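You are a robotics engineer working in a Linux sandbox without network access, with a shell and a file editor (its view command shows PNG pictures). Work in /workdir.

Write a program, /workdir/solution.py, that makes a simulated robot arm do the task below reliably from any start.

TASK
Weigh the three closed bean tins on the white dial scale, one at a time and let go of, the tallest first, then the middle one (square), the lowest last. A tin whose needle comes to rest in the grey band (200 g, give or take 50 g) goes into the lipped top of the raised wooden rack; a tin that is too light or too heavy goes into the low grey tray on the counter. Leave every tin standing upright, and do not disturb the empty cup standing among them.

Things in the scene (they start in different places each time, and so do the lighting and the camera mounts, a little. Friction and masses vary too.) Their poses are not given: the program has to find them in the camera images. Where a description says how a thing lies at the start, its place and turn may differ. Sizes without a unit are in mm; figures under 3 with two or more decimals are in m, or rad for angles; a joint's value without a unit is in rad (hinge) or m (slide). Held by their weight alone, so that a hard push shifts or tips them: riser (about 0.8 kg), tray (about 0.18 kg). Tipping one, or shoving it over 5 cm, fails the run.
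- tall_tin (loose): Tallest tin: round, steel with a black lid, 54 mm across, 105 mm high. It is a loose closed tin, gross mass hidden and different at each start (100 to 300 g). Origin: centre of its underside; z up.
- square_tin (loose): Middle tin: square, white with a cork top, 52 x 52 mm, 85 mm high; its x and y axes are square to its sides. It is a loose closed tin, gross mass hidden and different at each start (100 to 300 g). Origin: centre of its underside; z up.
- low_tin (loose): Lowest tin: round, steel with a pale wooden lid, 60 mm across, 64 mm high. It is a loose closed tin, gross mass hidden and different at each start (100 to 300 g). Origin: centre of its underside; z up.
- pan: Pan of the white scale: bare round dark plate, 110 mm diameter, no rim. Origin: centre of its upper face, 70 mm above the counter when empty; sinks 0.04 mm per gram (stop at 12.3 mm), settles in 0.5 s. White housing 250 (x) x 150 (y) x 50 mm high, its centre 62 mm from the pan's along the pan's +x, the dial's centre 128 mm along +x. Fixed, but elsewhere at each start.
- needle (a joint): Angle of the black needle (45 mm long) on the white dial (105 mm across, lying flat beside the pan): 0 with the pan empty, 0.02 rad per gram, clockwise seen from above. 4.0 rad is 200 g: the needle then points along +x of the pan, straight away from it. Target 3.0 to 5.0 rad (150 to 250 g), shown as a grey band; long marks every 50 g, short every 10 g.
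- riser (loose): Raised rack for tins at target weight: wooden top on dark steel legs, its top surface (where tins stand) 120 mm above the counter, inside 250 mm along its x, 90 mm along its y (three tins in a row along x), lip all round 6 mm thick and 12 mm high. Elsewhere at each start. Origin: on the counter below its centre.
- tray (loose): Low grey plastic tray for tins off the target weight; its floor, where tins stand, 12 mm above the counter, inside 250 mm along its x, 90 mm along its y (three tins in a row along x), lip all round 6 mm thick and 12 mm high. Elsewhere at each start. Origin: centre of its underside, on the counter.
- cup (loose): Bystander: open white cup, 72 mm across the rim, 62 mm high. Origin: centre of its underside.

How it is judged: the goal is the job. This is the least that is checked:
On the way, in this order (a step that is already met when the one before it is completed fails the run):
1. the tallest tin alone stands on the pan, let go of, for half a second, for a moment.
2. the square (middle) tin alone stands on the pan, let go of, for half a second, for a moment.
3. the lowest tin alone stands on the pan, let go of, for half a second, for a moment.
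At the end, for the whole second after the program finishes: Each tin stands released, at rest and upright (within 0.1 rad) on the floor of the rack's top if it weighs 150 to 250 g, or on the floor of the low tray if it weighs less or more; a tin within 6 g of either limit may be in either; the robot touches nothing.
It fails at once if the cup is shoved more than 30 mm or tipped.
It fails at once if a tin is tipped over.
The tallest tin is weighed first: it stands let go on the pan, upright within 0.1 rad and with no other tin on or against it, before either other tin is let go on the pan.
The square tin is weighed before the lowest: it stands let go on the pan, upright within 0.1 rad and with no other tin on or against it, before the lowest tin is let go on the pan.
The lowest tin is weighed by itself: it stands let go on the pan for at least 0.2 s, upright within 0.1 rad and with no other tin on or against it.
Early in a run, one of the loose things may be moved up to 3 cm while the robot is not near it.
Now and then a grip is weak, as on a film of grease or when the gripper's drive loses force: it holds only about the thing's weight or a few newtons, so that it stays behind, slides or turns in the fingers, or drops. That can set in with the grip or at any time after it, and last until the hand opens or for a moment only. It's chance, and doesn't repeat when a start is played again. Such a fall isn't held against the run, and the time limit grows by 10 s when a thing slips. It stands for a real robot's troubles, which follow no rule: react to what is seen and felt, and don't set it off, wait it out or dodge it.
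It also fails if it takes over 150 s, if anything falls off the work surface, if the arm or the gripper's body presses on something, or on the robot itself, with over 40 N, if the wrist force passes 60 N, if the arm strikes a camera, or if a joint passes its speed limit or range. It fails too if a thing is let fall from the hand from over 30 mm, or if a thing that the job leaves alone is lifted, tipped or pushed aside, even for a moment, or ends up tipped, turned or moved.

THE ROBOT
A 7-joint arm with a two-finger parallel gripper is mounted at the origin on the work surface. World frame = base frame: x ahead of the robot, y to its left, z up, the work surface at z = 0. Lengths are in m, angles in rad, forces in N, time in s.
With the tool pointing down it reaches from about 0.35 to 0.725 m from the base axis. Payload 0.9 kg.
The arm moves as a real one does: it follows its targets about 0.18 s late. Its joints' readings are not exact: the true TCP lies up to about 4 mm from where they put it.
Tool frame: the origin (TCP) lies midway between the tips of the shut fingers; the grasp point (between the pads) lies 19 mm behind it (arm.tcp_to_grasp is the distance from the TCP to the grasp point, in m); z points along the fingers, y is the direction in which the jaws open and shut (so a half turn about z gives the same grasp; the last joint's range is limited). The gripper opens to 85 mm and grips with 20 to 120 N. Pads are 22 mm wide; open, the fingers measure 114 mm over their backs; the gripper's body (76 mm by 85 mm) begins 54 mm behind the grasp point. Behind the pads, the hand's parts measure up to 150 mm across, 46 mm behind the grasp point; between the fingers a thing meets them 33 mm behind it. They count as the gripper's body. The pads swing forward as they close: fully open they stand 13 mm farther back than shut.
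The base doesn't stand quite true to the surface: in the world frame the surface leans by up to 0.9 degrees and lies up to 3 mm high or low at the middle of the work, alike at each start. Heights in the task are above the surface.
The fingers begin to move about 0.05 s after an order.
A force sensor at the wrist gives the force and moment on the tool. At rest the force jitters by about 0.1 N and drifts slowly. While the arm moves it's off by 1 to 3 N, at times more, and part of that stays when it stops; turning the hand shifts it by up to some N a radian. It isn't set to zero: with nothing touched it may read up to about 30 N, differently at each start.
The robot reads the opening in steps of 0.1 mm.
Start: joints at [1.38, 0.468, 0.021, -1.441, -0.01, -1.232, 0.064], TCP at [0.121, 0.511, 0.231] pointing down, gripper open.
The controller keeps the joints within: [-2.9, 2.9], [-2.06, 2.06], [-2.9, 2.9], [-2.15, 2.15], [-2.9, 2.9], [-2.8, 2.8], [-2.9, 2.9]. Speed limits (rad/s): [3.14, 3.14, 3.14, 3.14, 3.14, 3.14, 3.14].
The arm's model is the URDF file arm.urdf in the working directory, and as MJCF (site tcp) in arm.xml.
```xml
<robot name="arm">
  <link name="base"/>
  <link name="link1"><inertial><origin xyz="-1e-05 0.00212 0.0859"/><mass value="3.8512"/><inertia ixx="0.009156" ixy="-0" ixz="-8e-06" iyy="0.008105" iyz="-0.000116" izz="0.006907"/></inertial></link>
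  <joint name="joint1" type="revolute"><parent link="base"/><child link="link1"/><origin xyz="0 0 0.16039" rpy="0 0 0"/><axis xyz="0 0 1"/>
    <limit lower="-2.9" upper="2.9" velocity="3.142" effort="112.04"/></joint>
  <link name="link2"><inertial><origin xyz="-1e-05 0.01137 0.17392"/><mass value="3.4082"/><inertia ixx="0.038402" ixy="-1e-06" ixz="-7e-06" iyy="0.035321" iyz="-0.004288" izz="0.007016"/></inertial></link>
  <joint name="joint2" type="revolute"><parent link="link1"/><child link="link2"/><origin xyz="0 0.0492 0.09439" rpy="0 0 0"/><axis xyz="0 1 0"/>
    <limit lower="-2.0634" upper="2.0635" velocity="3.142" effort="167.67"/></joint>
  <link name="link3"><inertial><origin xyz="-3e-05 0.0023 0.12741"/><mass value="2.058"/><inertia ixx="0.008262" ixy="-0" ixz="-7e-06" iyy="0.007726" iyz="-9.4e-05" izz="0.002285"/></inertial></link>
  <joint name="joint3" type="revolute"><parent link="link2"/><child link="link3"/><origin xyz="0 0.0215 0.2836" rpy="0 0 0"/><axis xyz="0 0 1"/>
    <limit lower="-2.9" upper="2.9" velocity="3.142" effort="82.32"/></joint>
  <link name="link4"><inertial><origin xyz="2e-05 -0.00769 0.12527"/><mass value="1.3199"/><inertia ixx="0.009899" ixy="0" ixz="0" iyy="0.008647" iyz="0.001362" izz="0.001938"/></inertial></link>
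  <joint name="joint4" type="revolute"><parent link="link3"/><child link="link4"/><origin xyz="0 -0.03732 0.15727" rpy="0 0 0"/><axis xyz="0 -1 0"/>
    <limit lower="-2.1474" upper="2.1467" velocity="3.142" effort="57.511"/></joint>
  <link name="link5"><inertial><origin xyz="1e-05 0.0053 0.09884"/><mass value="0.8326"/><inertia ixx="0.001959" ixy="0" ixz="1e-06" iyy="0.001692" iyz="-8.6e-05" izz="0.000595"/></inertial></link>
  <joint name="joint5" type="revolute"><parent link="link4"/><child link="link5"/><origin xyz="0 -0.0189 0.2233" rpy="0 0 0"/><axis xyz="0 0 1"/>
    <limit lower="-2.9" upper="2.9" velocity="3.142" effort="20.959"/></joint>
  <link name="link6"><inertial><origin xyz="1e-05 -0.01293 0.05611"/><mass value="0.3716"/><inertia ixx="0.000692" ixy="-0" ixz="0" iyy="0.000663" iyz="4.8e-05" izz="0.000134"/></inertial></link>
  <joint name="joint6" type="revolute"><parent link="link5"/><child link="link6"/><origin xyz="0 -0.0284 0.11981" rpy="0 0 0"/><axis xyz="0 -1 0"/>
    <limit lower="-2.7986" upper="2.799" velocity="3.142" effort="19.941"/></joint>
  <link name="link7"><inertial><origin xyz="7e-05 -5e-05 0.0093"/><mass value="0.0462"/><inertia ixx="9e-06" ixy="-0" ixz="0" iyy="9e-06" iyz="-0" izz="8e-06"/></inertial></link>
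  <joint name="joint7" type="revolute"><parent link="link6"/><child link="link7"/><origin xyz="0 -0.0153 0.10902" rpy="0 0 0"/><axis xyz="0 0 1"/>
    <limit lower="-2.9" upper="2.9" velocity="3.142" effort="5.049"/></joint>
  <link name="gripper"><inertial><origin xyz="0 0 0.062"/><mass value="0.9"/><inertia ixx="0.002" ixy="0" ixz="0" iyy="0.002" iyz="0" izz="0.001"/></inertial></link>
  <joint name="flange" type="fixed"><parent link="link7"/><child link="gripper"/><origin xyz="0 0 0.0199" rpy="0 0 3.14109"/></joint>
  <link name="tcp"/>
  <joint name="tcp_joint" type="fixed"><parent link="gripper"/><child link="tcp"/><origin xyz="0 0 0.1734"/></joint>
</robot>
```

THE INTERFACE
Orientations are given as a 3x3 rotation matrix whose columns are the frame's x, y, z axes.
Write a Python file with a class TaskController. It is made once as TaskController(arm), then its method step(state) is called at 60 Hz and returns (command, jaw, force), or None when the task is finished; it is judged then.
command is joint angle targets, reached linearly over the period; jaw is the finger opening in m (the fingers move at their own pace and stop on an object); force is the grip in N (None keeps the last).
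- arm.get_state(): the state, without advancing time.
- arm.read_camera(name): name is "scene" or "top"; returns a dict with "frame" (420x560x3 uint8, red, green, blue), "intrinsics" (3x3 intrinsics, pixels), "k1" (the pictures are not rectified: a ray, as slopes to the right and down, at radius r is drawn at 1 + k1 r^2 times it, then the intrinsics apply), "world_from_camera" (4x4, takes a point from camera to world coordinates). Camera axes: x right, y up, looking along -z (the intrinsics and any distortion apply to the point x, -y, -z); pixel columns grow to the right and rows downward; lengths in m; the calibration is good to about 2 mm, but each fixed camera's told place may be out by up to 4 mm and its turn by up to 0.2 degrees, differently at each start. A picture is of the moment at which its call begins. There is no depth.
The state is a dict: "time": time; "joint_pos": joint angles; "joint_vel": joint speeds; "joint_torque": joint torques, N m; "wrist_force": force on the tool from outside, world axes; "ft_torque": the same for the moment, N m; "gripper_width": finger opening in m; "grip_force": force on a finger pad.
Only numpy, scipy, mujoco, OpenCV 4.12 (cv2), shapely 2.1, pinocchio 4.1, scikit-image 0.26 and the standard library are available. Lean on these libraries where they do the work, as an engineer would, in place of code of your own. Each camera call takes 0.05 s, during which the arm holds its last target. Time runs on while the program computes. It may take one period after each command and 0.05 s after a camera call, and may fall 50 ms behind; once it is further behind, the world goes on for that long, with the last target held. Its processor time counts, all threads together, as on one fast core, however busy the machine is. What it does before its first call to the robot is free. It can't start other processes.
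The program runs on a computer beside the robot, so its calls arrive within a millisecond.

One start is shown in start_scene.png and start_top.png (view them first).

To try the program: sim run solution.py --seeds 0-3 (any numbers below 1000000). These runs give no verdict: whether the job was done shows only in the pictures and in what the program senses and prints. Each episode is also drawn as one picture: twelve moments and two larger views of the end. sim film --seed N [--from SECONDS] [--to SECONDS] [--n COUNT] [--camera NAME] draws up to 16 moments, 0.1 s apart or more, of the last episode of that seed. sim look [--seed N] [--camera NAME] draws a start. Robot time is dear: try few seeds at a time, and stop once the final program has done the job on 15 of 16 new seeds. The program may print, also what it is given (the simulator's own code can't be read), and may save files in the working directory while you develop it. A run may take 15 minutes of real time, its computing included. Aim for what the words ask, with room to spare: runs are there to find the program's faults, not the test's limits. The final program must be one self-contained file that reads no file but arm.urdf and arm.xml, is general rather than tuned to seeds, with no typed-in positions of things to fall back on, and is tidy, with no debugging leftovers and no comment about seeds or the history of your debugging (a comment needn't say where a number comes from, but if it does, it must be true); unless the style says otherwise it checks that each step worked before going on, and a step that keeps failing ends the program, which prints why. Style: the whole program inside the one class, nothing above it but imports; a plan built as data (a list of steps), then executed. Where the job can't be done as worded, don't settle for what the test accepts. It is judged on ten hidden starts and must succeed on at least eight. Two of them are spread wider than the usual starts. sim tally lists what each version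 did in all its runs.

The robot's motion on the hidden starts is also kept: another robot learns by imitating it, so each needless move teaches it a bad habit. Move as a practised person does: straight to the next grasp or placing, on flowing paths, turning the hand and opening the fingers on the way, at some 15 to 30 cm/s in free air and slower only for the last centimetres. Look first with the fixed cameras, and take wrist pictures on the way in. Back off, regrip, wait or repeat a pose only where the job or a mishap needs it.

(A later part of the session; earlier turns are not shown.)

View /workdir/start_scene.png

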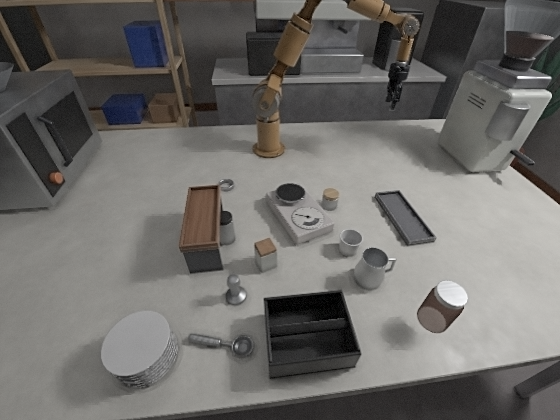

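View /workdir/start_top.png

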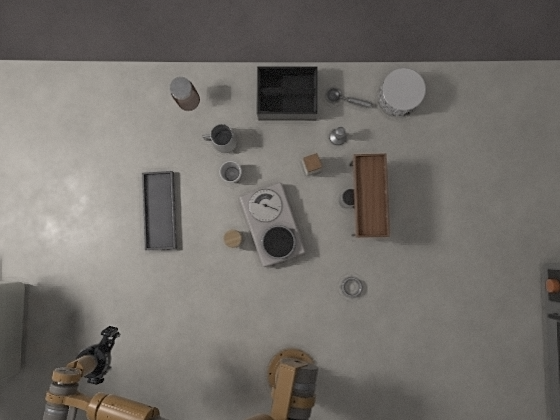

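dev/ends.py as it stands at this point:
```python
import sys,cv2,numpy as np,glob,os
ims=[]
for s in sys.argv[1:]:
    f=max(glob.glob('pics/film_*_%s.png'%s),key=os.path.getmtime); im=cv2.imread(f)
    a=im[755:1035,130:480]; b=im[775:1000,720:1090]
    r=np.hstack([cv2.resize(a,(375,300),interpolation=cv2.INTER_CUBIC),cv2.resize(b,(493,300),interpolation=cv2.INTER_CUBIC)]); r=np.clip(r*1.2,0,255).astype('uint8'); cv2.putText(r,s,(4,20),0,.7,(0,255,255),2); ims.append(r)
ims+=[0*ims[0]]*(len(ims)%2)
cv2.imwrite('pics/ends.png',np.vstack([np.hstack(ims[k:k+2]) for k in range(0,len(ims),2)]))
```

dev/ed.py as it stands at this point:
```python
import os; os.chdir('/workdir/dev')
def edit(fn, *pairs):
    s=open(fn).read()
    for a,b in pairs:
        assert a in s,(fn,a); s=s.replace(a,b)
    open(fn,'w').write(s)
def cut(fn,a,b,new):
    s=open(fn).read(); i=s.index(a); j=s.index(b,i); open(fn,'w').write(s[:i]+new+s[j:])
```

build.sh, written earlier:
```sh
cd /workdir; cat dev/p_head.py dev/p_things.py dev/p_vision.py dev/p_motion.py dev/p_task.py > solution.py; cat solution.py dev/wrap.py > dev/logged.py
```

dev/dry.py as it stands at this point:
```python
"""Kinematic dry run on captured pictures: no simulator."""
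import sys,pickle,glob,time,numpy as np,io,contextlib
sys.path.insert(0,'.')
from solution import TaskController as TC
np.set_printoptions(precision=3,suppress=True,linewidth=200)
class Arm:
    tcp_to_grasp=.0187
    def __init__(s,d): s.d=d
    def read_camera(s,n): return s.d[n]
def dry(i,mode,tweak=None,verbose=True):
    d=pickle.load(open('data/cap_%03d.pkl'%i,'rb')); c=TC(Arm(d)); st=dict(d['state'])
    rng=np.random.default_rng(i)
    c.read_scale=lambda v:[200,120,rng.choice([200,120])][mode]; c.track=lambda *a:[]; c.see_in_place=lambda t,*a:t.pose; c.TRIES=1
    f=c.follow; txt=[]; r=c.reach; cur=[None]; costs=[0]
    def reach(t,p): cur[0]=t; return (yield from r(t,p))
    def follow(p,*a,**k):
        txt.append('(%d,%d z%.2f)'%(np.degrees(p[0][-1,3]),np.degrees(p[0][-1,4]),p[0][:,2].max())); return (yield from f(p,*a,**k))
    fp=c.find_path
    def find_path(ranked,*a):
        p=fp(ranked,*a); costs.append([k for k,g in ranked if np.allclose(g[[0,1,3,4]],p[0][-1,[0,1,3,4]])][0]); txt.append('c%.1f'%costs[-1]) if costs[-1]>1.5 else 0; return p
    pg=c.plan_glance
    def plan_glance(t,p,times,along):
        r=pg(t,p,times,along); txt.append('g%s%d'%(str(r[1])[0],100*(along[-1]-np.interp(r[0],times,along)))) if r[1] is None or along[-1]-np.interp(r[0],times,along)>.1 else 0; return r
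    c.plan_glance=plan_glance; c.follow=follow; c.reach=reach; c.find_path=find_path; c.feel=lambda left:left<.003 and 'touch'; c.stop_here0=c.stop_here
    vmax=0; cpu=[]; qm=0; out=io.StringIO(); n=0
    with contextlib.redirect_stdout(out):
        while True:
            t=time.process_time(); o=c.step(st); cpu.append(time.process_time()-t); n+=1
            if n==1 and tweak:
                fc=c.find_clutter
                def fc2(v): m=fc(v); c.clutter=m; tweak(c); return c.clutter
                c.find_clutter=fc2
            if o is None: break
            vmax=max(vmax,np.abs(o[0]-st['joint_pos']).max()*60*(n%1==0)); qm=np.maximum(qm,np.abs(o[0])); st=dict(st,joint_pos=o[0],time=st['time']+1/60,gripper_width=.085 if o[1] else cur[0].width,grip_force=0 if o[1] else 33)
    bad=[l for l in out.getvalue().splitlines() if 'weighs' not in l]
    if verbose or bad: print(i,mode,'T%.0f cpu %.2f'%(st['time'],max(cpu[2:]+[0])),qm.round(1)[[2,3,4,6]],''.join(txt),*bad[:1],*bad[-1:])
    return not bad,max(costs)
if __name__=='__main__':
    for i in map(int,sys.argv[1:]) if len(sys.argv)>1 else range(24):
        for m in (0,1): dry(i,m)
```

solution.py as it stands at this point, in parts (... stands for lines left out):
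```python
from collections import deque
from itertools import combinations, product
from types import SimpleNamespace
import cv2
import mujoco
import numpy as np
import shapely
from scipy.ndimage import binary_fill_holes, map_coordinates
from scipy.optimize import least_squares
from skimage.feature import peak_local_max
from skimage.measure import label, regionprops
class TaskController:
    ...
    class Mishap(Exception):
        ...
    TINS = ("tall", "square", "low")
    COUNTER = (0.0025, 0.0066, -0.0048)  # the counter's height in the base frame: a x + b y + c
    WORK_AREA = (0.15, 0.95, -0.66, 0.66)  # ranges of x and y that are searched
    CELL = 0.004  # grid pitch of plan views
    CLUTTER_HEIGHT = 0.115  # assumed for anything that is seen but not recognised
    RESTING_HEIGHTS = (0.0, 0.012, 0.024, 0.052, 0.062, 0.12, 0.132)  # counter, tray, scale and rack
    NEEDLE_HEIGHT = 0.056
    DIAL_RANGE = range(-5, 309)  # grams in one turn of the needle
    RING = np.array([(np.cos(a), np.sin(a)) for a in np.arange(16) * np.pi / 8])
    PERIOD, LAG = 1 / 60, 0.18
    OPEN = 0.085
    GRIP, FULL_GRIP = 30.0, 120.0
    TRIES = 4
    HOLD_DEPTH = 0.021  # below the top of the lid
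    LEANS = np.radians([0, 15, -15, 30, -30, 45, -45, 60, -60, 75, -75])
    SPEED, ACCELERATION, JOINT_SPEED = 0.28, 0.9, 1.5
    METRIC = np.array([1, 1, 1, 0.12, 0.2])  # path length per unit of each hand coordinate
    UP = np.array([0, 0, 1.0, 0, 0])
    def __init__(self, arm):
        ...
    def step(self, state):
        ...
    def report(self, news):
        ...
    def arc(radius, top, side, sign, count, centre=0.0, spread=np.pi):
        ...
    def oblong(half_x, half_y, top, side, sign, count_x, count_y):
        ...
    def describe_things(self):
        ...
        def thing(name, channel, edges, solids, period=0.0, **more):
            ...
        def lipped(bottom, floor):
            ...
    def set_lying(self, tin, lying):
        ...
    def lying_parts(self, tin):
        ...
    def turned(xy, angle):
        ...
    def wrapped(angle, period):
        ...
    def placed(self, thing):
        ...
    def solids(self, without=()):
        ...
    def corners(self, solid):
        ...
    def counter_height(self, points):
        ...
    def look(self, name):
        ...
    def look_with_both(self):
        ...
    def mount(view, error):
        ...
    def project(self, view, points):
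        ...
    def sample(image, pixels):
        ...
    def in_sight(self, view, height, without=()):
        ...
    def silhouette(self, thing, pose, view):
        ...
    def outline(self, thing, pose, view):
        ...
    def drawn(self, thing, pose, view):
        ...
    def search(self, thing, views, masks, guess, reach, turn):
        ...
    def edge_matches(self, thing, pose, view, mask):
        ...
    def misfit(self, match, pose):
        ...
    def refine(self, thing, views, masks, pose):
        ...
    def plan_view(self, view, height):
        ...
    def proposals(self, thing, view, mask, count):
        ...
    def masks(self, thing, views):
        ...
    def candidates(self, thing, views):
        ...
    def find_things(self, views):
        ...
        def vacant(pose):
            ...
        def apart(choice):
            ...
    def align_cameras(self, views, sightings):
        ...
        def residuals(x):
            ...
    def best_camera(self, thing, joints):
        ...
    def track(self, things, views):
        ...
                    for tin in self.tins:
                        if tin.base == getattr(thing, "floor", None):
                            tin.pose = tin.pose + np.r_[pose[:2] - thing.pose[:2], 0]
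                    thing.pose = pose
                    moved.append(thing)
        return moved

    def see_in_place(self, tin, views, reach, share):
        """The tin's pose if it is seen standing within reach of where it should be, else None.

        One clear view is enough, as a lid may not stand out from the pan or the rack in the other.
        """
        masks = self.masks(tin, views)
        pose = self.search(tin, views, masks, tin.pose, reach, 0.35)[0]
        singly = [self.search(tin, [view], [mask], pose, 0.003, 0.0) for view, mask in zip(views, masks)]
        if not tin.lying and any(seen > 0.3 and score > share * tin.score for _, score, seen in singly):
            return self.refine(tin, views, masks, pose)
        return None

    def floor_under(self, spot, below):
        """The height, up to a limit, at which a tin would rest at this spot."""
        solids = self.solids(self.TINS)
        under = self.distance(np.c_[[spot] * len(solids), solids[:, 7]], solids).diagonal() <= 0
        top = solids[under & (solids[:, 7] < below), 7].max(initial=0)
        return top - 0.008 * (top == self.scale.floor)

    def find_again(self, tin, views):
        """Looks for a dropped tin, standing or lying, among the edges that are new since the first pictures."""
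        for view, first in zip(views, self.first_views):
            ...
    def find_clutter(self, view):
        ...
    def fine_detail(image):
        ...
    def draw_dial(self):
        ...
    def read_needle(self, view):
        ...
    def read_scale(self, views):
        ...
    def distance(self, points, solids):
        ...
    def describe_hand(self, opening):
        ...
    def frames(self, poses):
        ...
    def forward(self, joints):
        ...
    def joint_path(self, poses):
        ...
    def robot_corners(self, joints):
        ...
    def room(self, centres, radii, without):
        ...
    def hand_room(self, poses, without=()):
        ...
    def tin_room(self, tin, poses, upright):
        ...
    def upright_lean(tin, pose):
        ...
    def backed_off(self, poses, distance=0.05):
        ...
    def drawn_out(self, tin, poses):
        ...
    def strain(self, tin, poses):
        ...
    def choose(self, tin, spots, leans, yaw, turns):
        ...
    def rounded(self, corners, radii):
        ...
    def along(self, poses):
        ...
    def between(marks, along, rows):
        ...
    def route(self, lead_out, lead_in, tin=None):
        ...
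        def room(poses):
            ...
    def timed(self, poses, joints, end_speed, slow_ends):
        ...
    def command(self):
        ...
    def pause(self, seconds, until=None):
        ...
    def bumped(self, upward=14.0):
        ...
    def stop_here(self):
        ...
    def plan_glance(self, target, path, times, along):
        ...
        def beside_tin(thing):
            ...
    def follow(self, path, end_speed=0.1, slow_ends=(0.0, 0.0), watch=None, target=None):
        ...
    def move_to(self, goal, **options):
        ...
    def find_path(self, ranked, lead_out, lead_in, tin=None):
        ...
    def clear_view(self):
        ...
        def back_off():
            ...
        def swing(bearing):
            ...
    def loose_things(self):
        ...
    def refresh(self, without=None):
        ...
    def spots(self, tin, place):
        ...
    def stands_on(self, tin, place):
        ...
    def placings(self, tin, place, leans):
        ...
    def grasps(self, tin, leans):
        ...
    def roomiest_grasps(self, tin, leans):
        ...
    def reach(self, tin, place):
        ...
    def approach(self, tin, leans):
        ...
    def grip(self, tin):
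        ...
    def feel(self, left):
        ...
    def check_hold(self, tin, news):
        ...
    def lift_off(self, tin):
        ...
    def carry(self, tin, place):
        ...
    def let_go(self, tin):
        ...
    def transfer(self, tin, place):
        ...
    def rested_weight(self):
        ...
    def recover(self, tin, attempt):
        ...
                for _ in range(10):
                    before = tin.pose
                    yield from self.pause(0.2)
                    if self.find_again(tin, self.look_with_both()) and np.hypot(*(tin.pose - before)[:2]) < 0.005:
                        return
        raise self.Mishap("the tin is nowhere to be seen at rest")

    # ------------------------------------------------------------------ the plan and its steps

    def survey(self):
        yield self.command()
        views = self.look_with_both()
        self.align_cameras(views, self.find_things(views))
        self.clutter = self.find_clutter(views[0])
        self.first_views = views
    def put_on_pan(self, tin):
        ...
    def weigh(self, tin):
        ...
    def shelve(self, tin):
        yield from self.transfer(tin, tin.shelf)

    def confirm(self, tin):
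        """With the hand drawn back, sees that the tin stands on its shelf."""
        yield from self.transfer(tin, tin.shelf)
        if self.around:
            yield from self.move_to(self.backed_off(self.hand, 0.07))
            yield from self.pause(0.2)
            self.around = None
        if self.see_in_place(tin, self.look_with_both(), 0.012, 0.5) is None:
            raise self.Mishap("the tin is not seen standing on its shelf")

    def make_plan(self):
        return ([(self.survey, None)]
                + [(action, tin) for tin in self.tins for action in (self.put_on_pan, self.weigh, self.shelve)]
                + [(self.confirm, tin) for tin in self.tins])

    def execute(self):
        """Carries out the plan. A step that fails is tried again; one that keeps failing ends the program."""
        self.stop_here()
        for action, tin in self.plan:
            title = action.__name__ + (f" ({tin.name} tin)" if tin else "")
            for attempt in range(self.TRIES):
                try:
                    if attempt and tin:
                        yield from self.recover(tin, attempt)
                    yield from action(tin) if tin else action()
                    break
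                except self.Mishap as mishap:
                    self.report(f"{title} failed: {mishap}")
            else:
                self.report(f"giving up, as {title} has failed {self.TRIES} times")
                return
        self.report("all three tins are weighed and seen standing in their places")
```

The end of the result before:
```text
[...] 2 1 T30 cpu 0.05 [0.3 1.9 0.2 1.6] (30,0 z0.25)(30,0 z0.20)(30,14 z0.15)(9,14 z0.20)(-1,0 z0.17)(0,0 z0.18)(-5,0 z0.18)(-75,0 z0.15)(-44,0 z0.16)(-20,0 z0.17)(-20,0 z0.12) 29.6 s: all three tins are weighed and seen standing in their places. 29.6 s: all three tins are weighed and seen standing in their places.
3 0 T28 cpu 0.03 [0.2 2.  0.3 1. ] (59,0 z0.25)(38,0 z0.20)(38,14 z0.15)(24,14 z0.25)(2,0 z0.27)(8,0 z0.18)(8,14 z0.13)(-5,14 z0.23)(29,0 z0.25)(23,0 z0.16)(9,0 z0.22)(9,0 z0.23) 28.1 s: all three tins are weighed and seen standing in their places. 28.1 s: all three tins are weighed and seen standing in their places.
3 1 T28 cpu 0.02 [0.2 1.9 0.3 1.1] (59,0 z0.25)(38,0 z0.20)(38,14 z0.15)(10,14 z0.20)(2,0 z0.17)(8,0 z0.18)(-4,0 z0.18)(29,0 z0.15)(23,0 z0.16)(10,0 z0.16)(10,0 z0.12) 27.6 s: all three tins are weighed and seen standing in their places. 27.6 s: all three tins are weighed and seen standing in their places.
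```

```bash
cd /workdir; sed -i "s/if 'weighs' not in l/if 'weighs' not in l and 'all three' not in l/" dev/dry.py; cat dev/dropper.py; cat dev/logged.py dev/dropper.py > dev/droptest.py; OMP_NUM_THREADS=1 sim run dev/droptest.py --seeds 6 2>&1 | tail -40
```

```text

_Logged = TaskController
class TaskController(_Logged):
    dropped = (); open_until = 0
    def carry(self, tin, place):
        self.job = tin.name; self.t_job = self.state['time']
        yield from super().carry(tin, place)
    def step(self, state):
        out = super().step(state)
        if out and self.doing == 'carry' and self.job not in self.dropped and state['time'] > self.t_job + 0.9:
            self.dropped += (self.job,); self.open_until = state['time'] + 0.15; print('DROP', self.job, self.hand.round(3))
        if out and state['time'] < self.open_until: out = (out[0], 0.085, out[2])
        return out
seed 6: ran (36.04 s, 2.16 s of it while the program computed)
  peaks (forces smoothed over 0.04 s; joint_speed as a share of its limit): {'wrist_N': 21.43, 'joint_speed': 0.47}
  printed:
    DROP tall [ 0.446 -0.378  0.187  0.066  0.   ]
    5.7 s: the grip is giving way; squeezing harder.
    6.3 s: put_on_pan (tall tin) failed: the tin slipped out of the fingers.
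      find_again True [ 0.483 -0.14   2.37 ] 0.0 True
      find_again True [ 0.483 -0.138  2.37 ] 0.0 True
    17.6 s: the tall tin weighs 265 g and goes into the tray.
    DROP square [ 0.424 -0.041  0.142  0.8    0.   ]
    25.9 s: the grip is giving way; squeezing harder.
    26.4 s: put_on_pan (square tin) failed: the tin slipped out of the fingers.
      find_again True [0.361 0.02  2.   ] 0.0 True
      find_again True [0.364 0.02  2.   ] 0.0 True
    29.1 s: put_on_pan (square tin) failed: there is no clear way for the hand.
      find_again True [0.364 0.02  2.   ] 0.0 True
      find_again True [0.361 0.02  2.   ] 0.0 True
    31.9 s: put_on_pan (square tin) failed: there is no clear way for the hand.
      find_again True [0.361 0.02  2.   ] 0.0 True
      find_again True [0.361 0.02  2.   ] 0.0 True
    34.4 s: put_on_pan (square tin) failed: there is no clear way for the hand.
    34.4 s: giving up, as put_on_pan (square tin) has failed 4 times.
    log /workdir/logs/228012024.pkl t264/0.27 s265/0.15 t265/0.24 s266/0.13
seed 6 drawn, picture: /workdir/pics/film_56_6.png
1 run
```

```bash
cd /workdir; md5sum solution.py; OMP_NUM_THREADS=1 sim run solution.py --seeds 1000-1003 2>&1 | tail -50; python dev/ends.py 1000 1001 1002 1003
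```

```text
d8bdc143654df17ddcf110207933a01f  solution.py
seed 1000: ran (39.78 s, 0.75 s of it while the program computed)
  peaks (forces smoothed over 0.04 s; joint_speed as a share of its limit): {'wrist_N': 19.24, 'joint_speed': 0.39}
  printed:
    7.6 s: square has moved by 19 mm.
    8.2 s: the tall tin weighs 287 g and goes into the tray.
    20.9 s: the square tin weighs 244 g and goes into the rack.
    32.5 s: the low tin weighs 270 g and goes into the tray.
    38.2 s: all three tins are weighed and seen standing in their places.
seed 1001: ran (32.89 s, 0.44 s of it while the program computed)
  peaks (forces smoothed over 0.04 s; joint_speed as a share of its limit): {'wrist_N': 18.64, 'joint_speed': 0.38}
  printed:
    3.0 s: tray has moved by 17 mm.
    6.7 s: the tall tin weighs 202 g and goes into the rack.
    17.0 s: the square tin weighs 259 g and goes into the tray.
    27.1 s: the low tin weighs 177 g and goes into the rack.
    31.3 s: all three tins are weighed and seen standing in their places.
seed 1002: ran (37.54 s, 0.72 s of it while the program computed)
  peaks (forces smoothed over 0.04 s; joint_speed as a share of its limit): {'wrist_N': 21.31, 'joint_speed': 0.46}
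  printed:
    4.8 s: low has moved by 28 mm.
    9.0 s: the tall tin weighs 195 g and goes into the rack.
    18.9 s: the square tin weighs 183 g and goes into the rack.
    29.9 s: the low tin weighs 130 g and goes into the tray.
    35.9 s: all three tins are weighed and seen standing in their places.
seed 1003: ran (36.06 s, 0.41 s of it while the program computed)
  peaks (forces smoothed over 0.04 s; joint_speed as a share of its limit): {'wrist_N': 18.35, 'joint_speed': 0.34}
  printed:
    3.8 s: rack has moved by 20 mm.
    8.2 s: the tall tin weighs 139 g and goes into the tray.
    18.2 s: the square tin weighs 295 g and goes into the tray.
    29.2 s: the low tin weighs 193 g and goes into the rack.
    30.1 s: shelve (low tin) failed: the grip gave way as the tin was lifted.
    34.5 s: all three tins are weighed and seen standing in their places.
seed 1000 drawn, picture: /workdir/pics/film_60_1000.png
seed 1001 drawn, picture: /workdir/pics/film_60_1001.png
seed 1002 drawn, picture: /workdir/pics/film_60_1002.png
seed 1003 drawn, picture: /workdir/pics/film_60_1003.png
4 run
```

View /workdir/pics/ends.png

View /workdir/pics/film_60_1000.png

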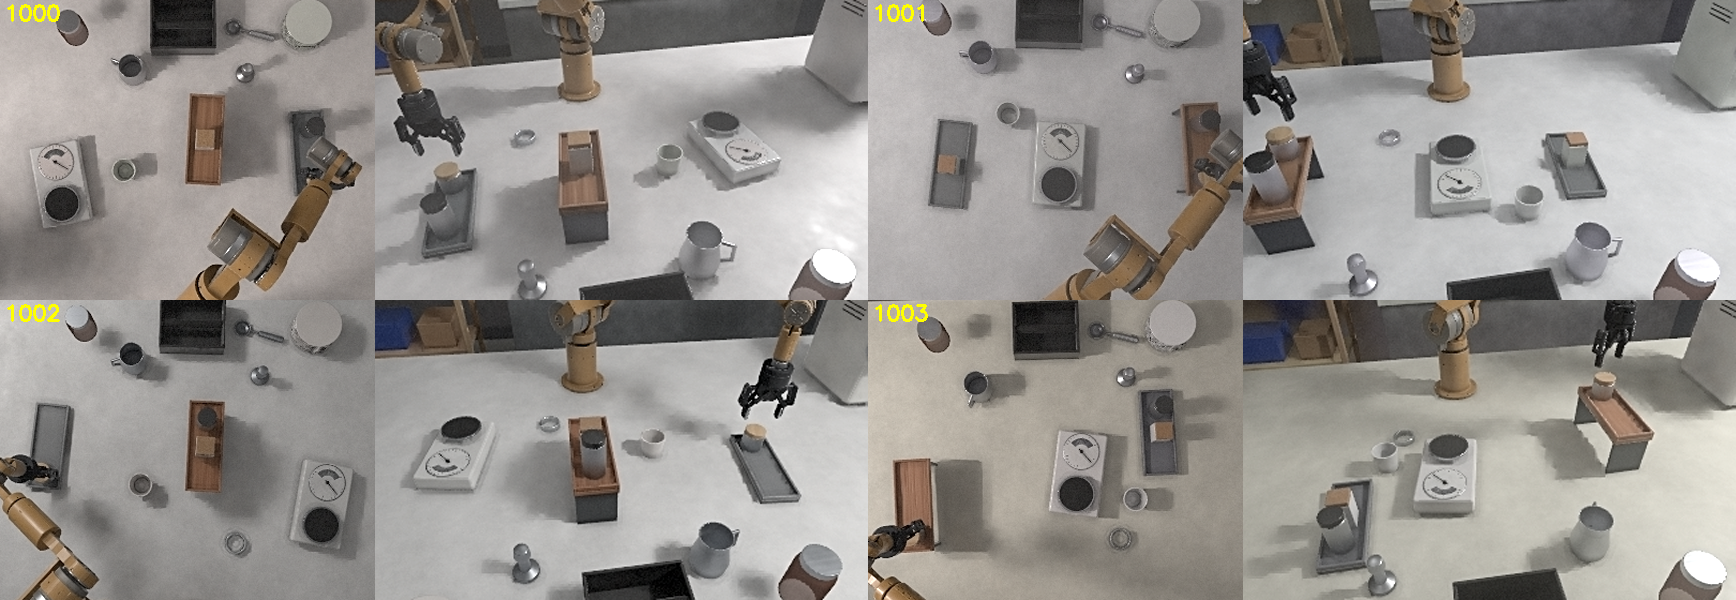

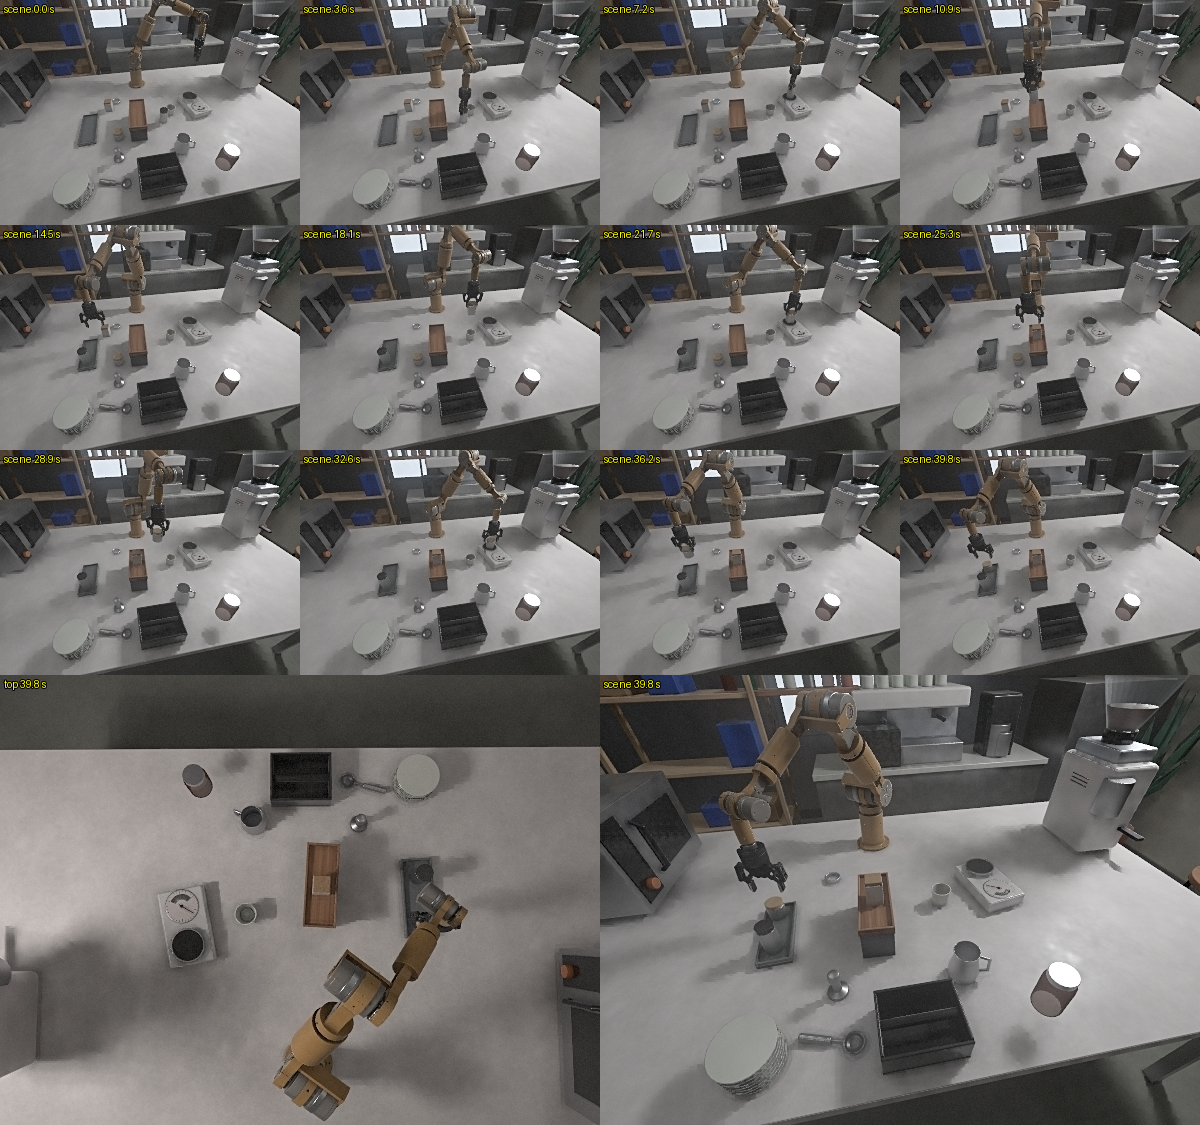

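```bash
cd /workdir; sim film --seed 1003 --from 0 --to 4.4 --n 8 --camera top; sim film --seed 1001 --from 0 --to 3.5 --n 8 --camera top
```

```text
picture: /workdir/pics/part_5_1003.png
picture: /workdir/pics/part_6_1001.png
```

View /workdir/pics/part_5_1003.png

View /workdir/pics/part_6_1001.png

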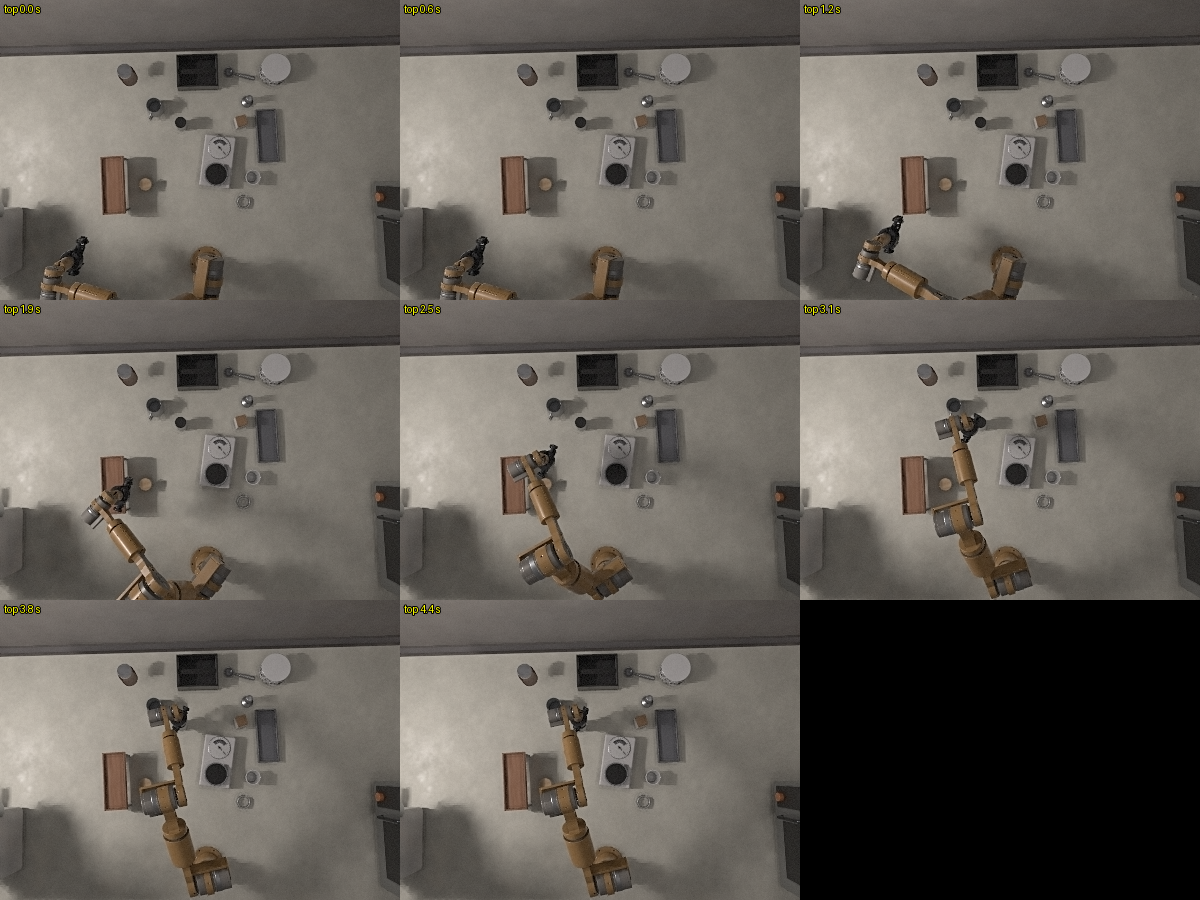

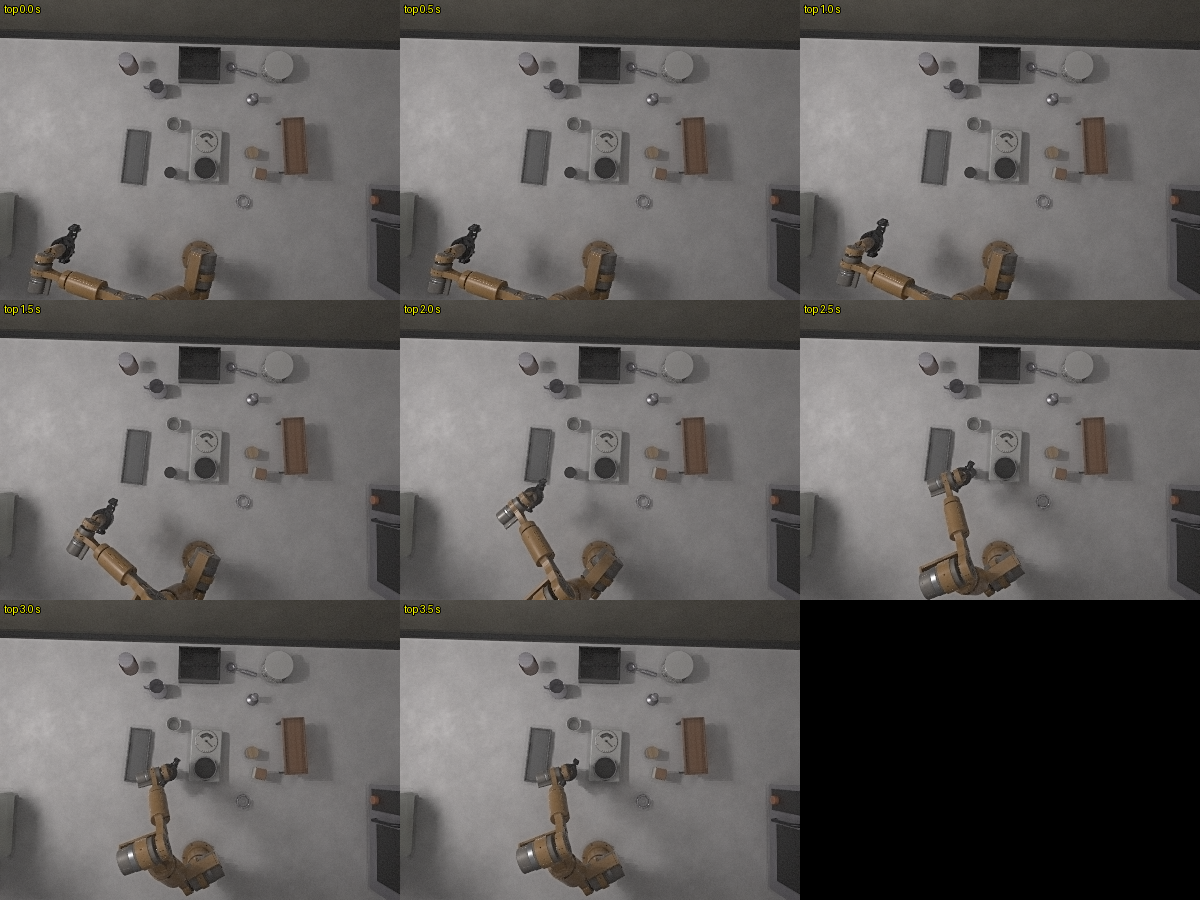

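```bash
cd /workdir; OMP_NUM_THREADS=1 sim run solution.py --seeds 1004-1009 2>&1 | grep -v drawn; python dev/ends.py 1004 1005 1006 1007 1008 1009
```

```text
seed 1004: ran (36.75 s, 0.47 s of it while the program computed)
  peaks (forces smoothed over 0.04 s; joint_speed as a share of its limit): {'wrist_N': 15.21, 'joint_speed': 0.24}
  printed:
    8.2 s: the tall tin weighs 198 g and goes into the rack.
    18.7 s: the square tin weighs 256 g and goes into the tray.
    31.0 s: the low tin weighs 219 g and goes into the rack.
    35.1 s: all three tins are weighed and seen standing in their places.
seed 1005: ran (50.35 s, 3.37 s of it while the program computed)
  peaks (forces smoothed over 0.04 s; joint_speed as a share of its limit): {'wrist_N': 18.3, 'joint_speed': 0.45}
  printed:
    4.9 s: rack has moved by 18 mm.
    9.3 s: the tall tin weighs 266 g and goes into the tray.
    21.5 s: the square tin weighs 178 g and goes into the rack.
    31.1 s: the low tin weighs 158 g and goes into the rack.
    35.1 s: confirm (low tin) failed: the tin is not seen standing on its shelf.
    38.0 s: confirm (low tin) failed: there is no clear way for the hand.
    45.0 s: confirm (low tin) failed: the fingers have no firm hold of the tin.
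    48.6 s: confirm (low tin) failed: there is no clear way for the hand.
    48.6 s: giving up, as confirm (low tin) has failed 4 times.
seed 1006: ran (34.02 s, 0.37 s of it while the program computed)
  peaks (forces smoothed over 0.04 s; joint_speed as a share of its limit): {'wrist_N': 26.08, 'joint_speed': 0.26}
  printed:
    3.2 s: low has moved by 26 mm.
    6.8 s: the tall tin weighs 180 g and goes into the rack.
    16.8 s: the square tin weighs 157 g and goes into the rack.
    26.6 s: the low tin weighs 164 g and goes into the rack.
    29.4 s: the grip is giving way; squeezing harder.
    32.4 s: all three tins are weighed and seen standing in their places.
seed 1007: ran (42.6 s, 0.52 s of it while the program computed)
  peaks (forces smoothed over 0.04 s; joint_speed as a share of its limit): {'wrist_N': 11.69, 'joint_speed': 0.34}
  printed:
    8.8 s: rack has moved by 17 mm.
    9.1 s: the tall tin weighs 283 g and goes into the tray.
    20.4 s: the square tin weighs 169 g and goes into the rack.
    29.5 s: put_on_pan (low tin) failed: the grip gave way as the tin was lifted.
    33.9 s: the low tin weighs 184 g and goes into the rack.
    36.9 s: the grip is giving way; squeezing harder.
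    41.0 s: all three tins are weighed and seen standing in their places.
seed 1008: ran (33.96 s, 0.46 s of it while the program computed)
  peaks (forces smoothed over 0.04 s; joint_speed as a share of its limit): {'wrist_N': 23.85, 'joint_speed': 0.32}
  printed:
    4.6 s: low has moved by 29 mm.
    8.5 s: the tall tin weighs 142 g and goes into the tray.
    19.4 s: the square tin weighs 138 g and goes into the tray.
    28.7 s: the low tin weighs 295 g and goes into the tray.
    32.4 s: all three tins are weighed and seen standing in their places.
seed 1009: ran (58.81 s, 3.08 s of it while the program computed)
  peaks (forces smoothed over 0.04 s; joint_speed as a share of its limit): {'wrist_N': 24.2, 'joint_speed': 0.46}
  printed:
    3.4 s: low has moved by 24 mm.
    4.1 s: put_on_pan (tall tin) failed: the grip gave way as the tin was lifted.
    10.4 s: the tall tin weighs 227 g and goes into the rack.
    11.2 s: shelve (tall tin) failed: the grip gave way as the tin was lifted.
    20.9 s: the square tin weighs 192 g and goes into the rack.
    31.3 s: the low tin weighs 288 g and goes into the tray.
    37.4 s: confirm (square tin) failed: the tin is not seen standing on its shelf.
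    40.5 s: confirm (square tin) failed: there is no clear way for the hand.
    47.9 s: confirm (square tin) failed: the fingers have no firm hold of the tin.
    57.5 s: confirm (square tin) failed: the fingers have no firm hold of the tin.
    57.5 s: giving up, as confirm (square tin) has failed 4 times.
6 run
```

```bash
cd /workdir; ls -t pics/film_*_1005.png pics/film_*_1009.png; sim film --seed 1005 --from 33 --to 48 --n 12 --camera scene; sim film --seed 1009 --from 35 --to 58 --n 12 --camera scene
```

View /workdir/pics/ends.png

```text
pics/film_66_1009.png
pics/film_66_1005.png
picture: /workdir/pics/part_7_1005.png
picture: /workdir/pics/part_8_1009.png
```

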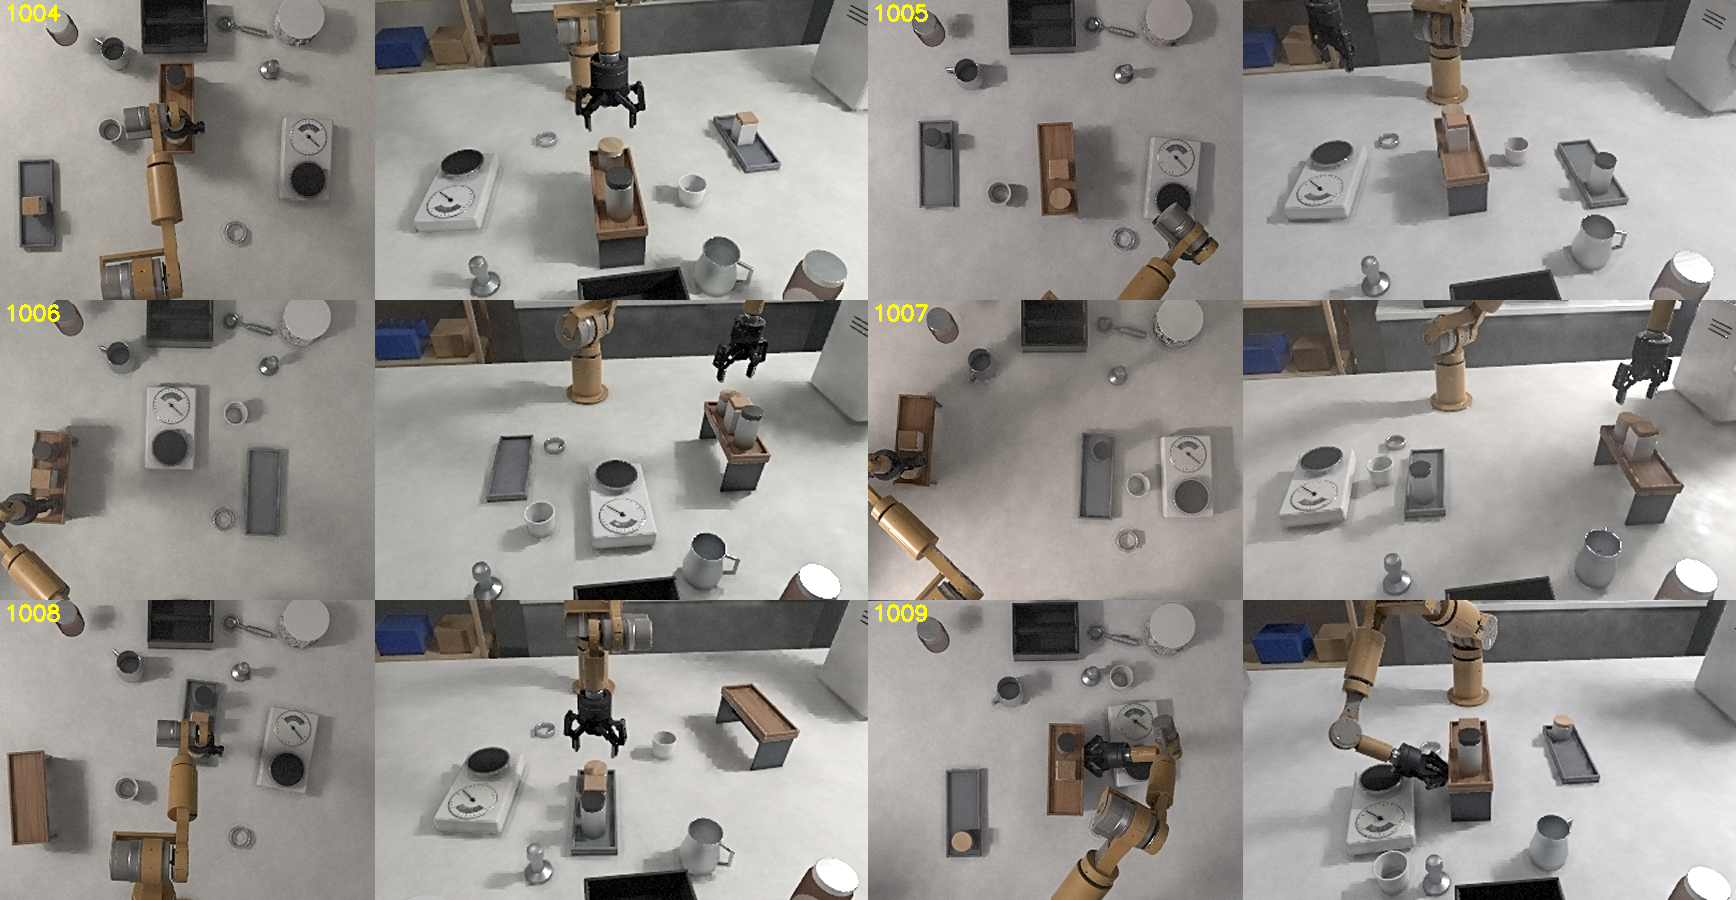

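```bash
cd /workdir; cat > dev/conf.py <<'E'
import sys,pickle,glob,numpy as np,cv2
sys.path.insert(0,'.')
from types import SimpleNamespace
from solution import TaskController as TC
class Arm:
    tcp_to_grasp=.0187
    def read_camera(s,n): return s.d[n]
def ends():
    for f in sorted(glob.glob('logs/*.pkl')):
        d=pickle.load(open(f,'rb'))
        if 'scores' not in d or len(d['shots'])<8 or d['shots'][-1][1]!='confirm': continue
        a=Arm(); c=TC(a); c.mount_errors=d['errors']; c.state=d['shots'][-1][0]
        a.d={s[2]:s[3] for s in d['shots'][-2:]}
        for n,(p,b) in d['poses'].items(): c.things[n].pose,c.things[n].base,c.things[n].score=p,b,d['scores'][n]
        yield f,c,c.look_with_both(),a.d
if __name__=='__main__':
  tiles=[]
  for f,c,views,raw in ends():
    for t in c.tins:
        if t.name=='tall' or t.base<.1: continue
        masks=c.masks(t,views); row=[]
        for ch in ('warmth','light'):
            m=SimpleNamespace(**{**vars(t),'channel':ch})
            for v,k in zip(views,masks):
                p,s,seen=c.search(m,[v],[k],t.pose,.009,.2); row.append('%s/%s %.2f(%.2f)'%(ch[0],v.name[0],s,seen))
        print(f[5:-4],t.name,'%.2f'%t.score,*row)
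        for v in views:
            x,y=c.project(v,np.array([[*t.pose[:2],t.base+t.height]]))[0].astype(int)
            tiles.append(cv2.resize(np.pad(raw[v.name]['frame'],((30,30),(30,30),(0,0)))[y:y+60,x:x+60,::-1],None,fx=3,fy=3,interpolation=cv2.INTER_CUBIC))
  tiles+=[0*tiles[0]]*(-len(tiles)%8)
  cv2.imwrite('pics/z.png',np.vstack([np.hstack(tiles[k:k+8]) for k in range(0,len(tiles),8)]))
E
OMP_NUM_THREADS=1 python dev/conf.py
```

View /workdir/pics/z.png

```text
226784017 low 0.49 w/t 0.06(0.04) w/s 0.39(0.73) l/t 0.13(0.04) l/s 0.00(0.78)
226786946 square 0.49 w/t 0.00(0.00) w/s 0.33(1.00) l/t 0.00(0.00) l/s 0.36(1.00)
226786946 low 0.45 w/t 0.00(0.00) w/s 0.37(0.53) l/t 0.00(0.00) l/s -0.04(0.61)
226793247 low 0.48 w/t 0.00(0.00) w/s 0.42(1.00) l/t 0.00(0.00) l/s 0.12(1.00)
226849645 square 0.44 w/t 0.31(1.00) w/s 0.25(0.64) l/t 0.57(1.00) l/s 0.26(0.61)
226852382 square 0.43 w/t 0.31(1.00) w/s 0.37(0.76) l/t 0.47(1.00) l/s 0.50(0.77)
227454974 low 0.45 w/t 0.00(0.00) w/s 0.38(1.00) l/t 0.00(0.00) l/s 0.09(1.00)
227457882 low 0.48 w/t 0.00(0.00) w/s 0.45(1.00) l/t 0.00(0.00) l/s 0.13(1.00)
227458338 low 0.41 w/t 0.00(0.00) w/s 0.40(1.00) l/t 0.00(0.00) l/s 0.10(1.00)
227634439 square 0.45 w/t 0.08(0.47) w/s 0.35(1.00) l/t 0.48(0.34) l/s 0.23(1.00)
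227634439 low 0.49 w/t 0.00(0.00) w/s 0.39(0.59) l/t 0.00(0.00) l/s -0.08(0.57)
```

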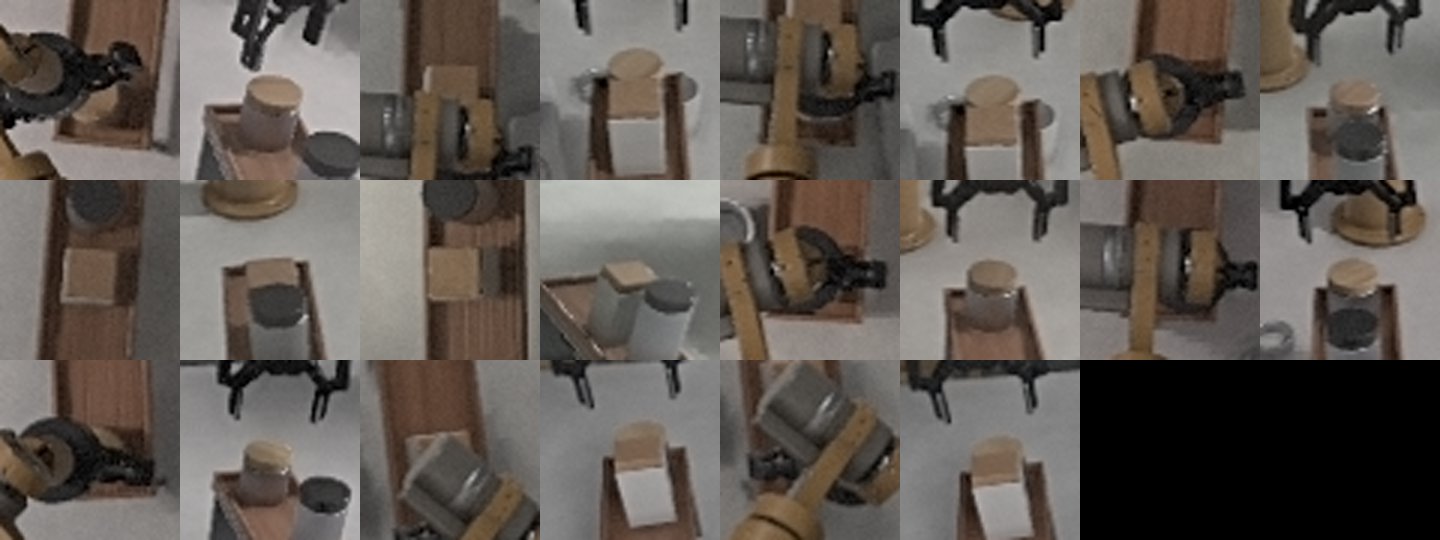

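```bash
cd /workdir/dev; python - <<'E'
from ed import *
cut('p_vision.py','    def see_in_place','    def floor_under','''    def see_in_place(self, tin, views, reach, share):
        """The tin's pose if it is seen standing within reach of where it should be, else None.

        One clear view is enough, as a lid may not stand out from its background in the other.
        On the wooden rack, a lid of wood or cork may show only by being paler.
        """
        masks, models = self.masks(tin, views), [tin]
        if tin.channel == "warmth" and tin.base == self.things["rack"].floor:
            models.append(SimpleNamespace(**{**vars(tin), "channel": "light"}))
        for model in models:
            pose = self.search(model, views, masks, tin.pose, reach, 0.35)[0]
            singly = [self.search(model, [view], [mask], pose, 0.003, 0.0) for view, mask in zip(views, masks)]
            if not tin.lying and any(seen > 0.3 and score > share * tin.score for _, score, seen in singly):
                return self.refine(model, views, masks, pose)
        return None

''')
edit('p_task.py',
('''        yield from self.transfer(tin, tin.shelf)
        if self.around:
''','''        if self.around:
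'''),
('''    # ------------------------------------------------------------------ the plan and its steps
''','''    def stand_aside(self, tin, attempt):
        """When a shelved tin cannot be made out: gives the overhead camera a free view, and touches nothing."""
        if self.best_camera(tin, self.joints, ["top"])[0] < 0.6:
            yield from self.clear_view()[1]
        yield from self.pause(0.25)

    # ------------------------------------------------------------------ the plan and its steps
'''))
cut('p_task.py','    def make_plan','            else:\n                self.report(f"giving up','''    def make_plan(self):
        """The steps: what to do, with which tin, and the remedy to apply before trying it again."""
        handling = (self.put_on_pan, self.weigh, self.shelve)
        return ([(self.survey, None, None)]
                + [(action, tin, self.recover) for tin in self.tins for action in handling]
                + [(self.confirm, tin, self.stand_aside) for tin in self.tins])

    def execute(self):
        """Carries out the plan. A step that fails is tried again; one that keeps failing ends the program."""
        self.stop_here()
        for action, tin, remedy in self.plan:
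            title = action.__name__ + (f" ({tin.name} tin)" if tin else "")
            for attempt in range(self.TRIES):
                try:
                    if attempt and remedy:
                        yield from remedy(tin, attempt)
                    yield from action(tin) if tin else action()
                    break
                except self.Mishap as mishap:
                    self.report(f"{title} failed: {mishap}")
''')
edit('p_task.py',('''        if self.best_camera(tin, self.joints, ["top"])[0] < 0.6:
            yield from self.clear_view()[1]
''','''        if attempt < 3:
            yield from self.clear_view()[attempt]
'''),
("gives the overhead camera a free view, and touches nothing","takes the arm out of the cameras' way, touching nothing"))
E
cd ..; sh dev/build.sh; awk 'length>120' solution.py;  OMP_NUM_THREADS=1 python dev/dry.py 0 | tail -3; OMP_NUM_THREADS=1 sim run dev/logged.py --seeds 1005,1006,1009 2>&1 | grep -v drawn
```

```text
0 0 T33 cpu 0.07 [0.3 1.9 0.1 1. ] (45,0 z0.25)(41,0 z0.20)(20,0 z0.26)(-8,0 z0.27)(-3,0 z0.18)(5,0 z0.31)(0,0 z0.27)(11,0 z0.16)(5,0 z0.29)(5,0 z0.23)
0 1 T27 cpu 0.03 [0.2 1.8 0.1 1. ] (45,0 z0.25)(41,0 z0.20)(29,0 z0.21)(-8,0 z0.17)(-3,0 z0.18)(0,0 z0.18)(0,0 z0.16)(11,0 z0.16)(14,0 z0.16)(14,0 z0.12)
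seed 1005: ran (36.4 s, 0.45 s of it while the program computed)
  peaks (forces smoothed over 0.04 s; joint_speed as a share of its limit): {'wrist_N': 18.38, 'joint_speed': 0.45}
  printed:
    4.7 s: rack has moved by 18 mm.
      MOVED rack 4.7 ['top', 'scene'] [-12.  13.   2.]
    9.1 s: the tall tin weighs 266 g and goes into the tray.
    21.2 s: the square tin weighs 178 g and goes into the rack.
    30.8 s: the low tin weighs 158 g and goes into the rack.
    34.8 s: all three tins are weighed and seen standing in their places.
    log /workdir/logs/228343030.pkl t263/0.47 s265/0.18 t266/0.49 s267/0.21 t266/0.49 s267/0.23 t180/0.23 s179/0.28 t178/0.22 s178/0.29 t161/0.25 s159/0.25 t159/0.12 s158/0.40
seed 1006: ran (34.83 s, 0.52 s of it while the program computed)
  peaks (forces smoothed over 0.04 s; joint_speed as a share of its limit): {'wrist_N': 25.24, 'joint_speed': 0.27}
  printed:
    3.3 s: low has moved by 27 mm.
      MOVED low 3.3 ['top', 'scene'] [-20. -18.   0.]
    7.0 s: the tall tin weighs 180 g and goes into the rack.
    13.9 s: the grip is giving way; squeezing harder.
    18.5 s: the square tin weighs 157 g and goes into the rack.
    28.5 s: the low tin weighs 163 g and goes into the rack.
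    33.2 s: all three tins are weighed and seen standing in their places.
    log /workdir/logs/228335742.pkl t182/0.13 s181/0.26 t182/0.10 s180/0.20 t165/0.07 s161/0.23 t160/0.10 s158/0.26 t158/0.09 s157/0.21 t167/0.09 s165/0.27 t165/0.13 s163/0.25
seed 1009: ran (35.95 s, 0.4 s of it while the program computed)
  peaks (forces smoothed over 0.04 s; joint_speed as a share of its limit): {'wrist_N': 24.24, 'joint_speed': 0.3}
  printed:
    3.2 s: low has moved by 24 mm.
      MOVED low 3.2 ['top', 'scene'] [ 11. -21.   0.]
    8.1 s: the tall tin weighs 227 g and goes into the rack.
    17.8 s: the square tin weighs 192 g and goes into the rack.
    28.2 s: the low tin weighs 288 g and goes into the tray.
    34.4 s: all three tins are weighed and seen standing in their places.
    log /workdir/logs/228336067.pkl t227/0.01 s228/0.15 t227/0.02 s227/0.15 t195/0.04 s194/0.20 t193/0.03 s192/0.19 t160/0.03 s283/0.28 t160/0.00 s285/0.13 t160/0.04 s288/0.24 t160/0.01 s288/0.24
3 run
```

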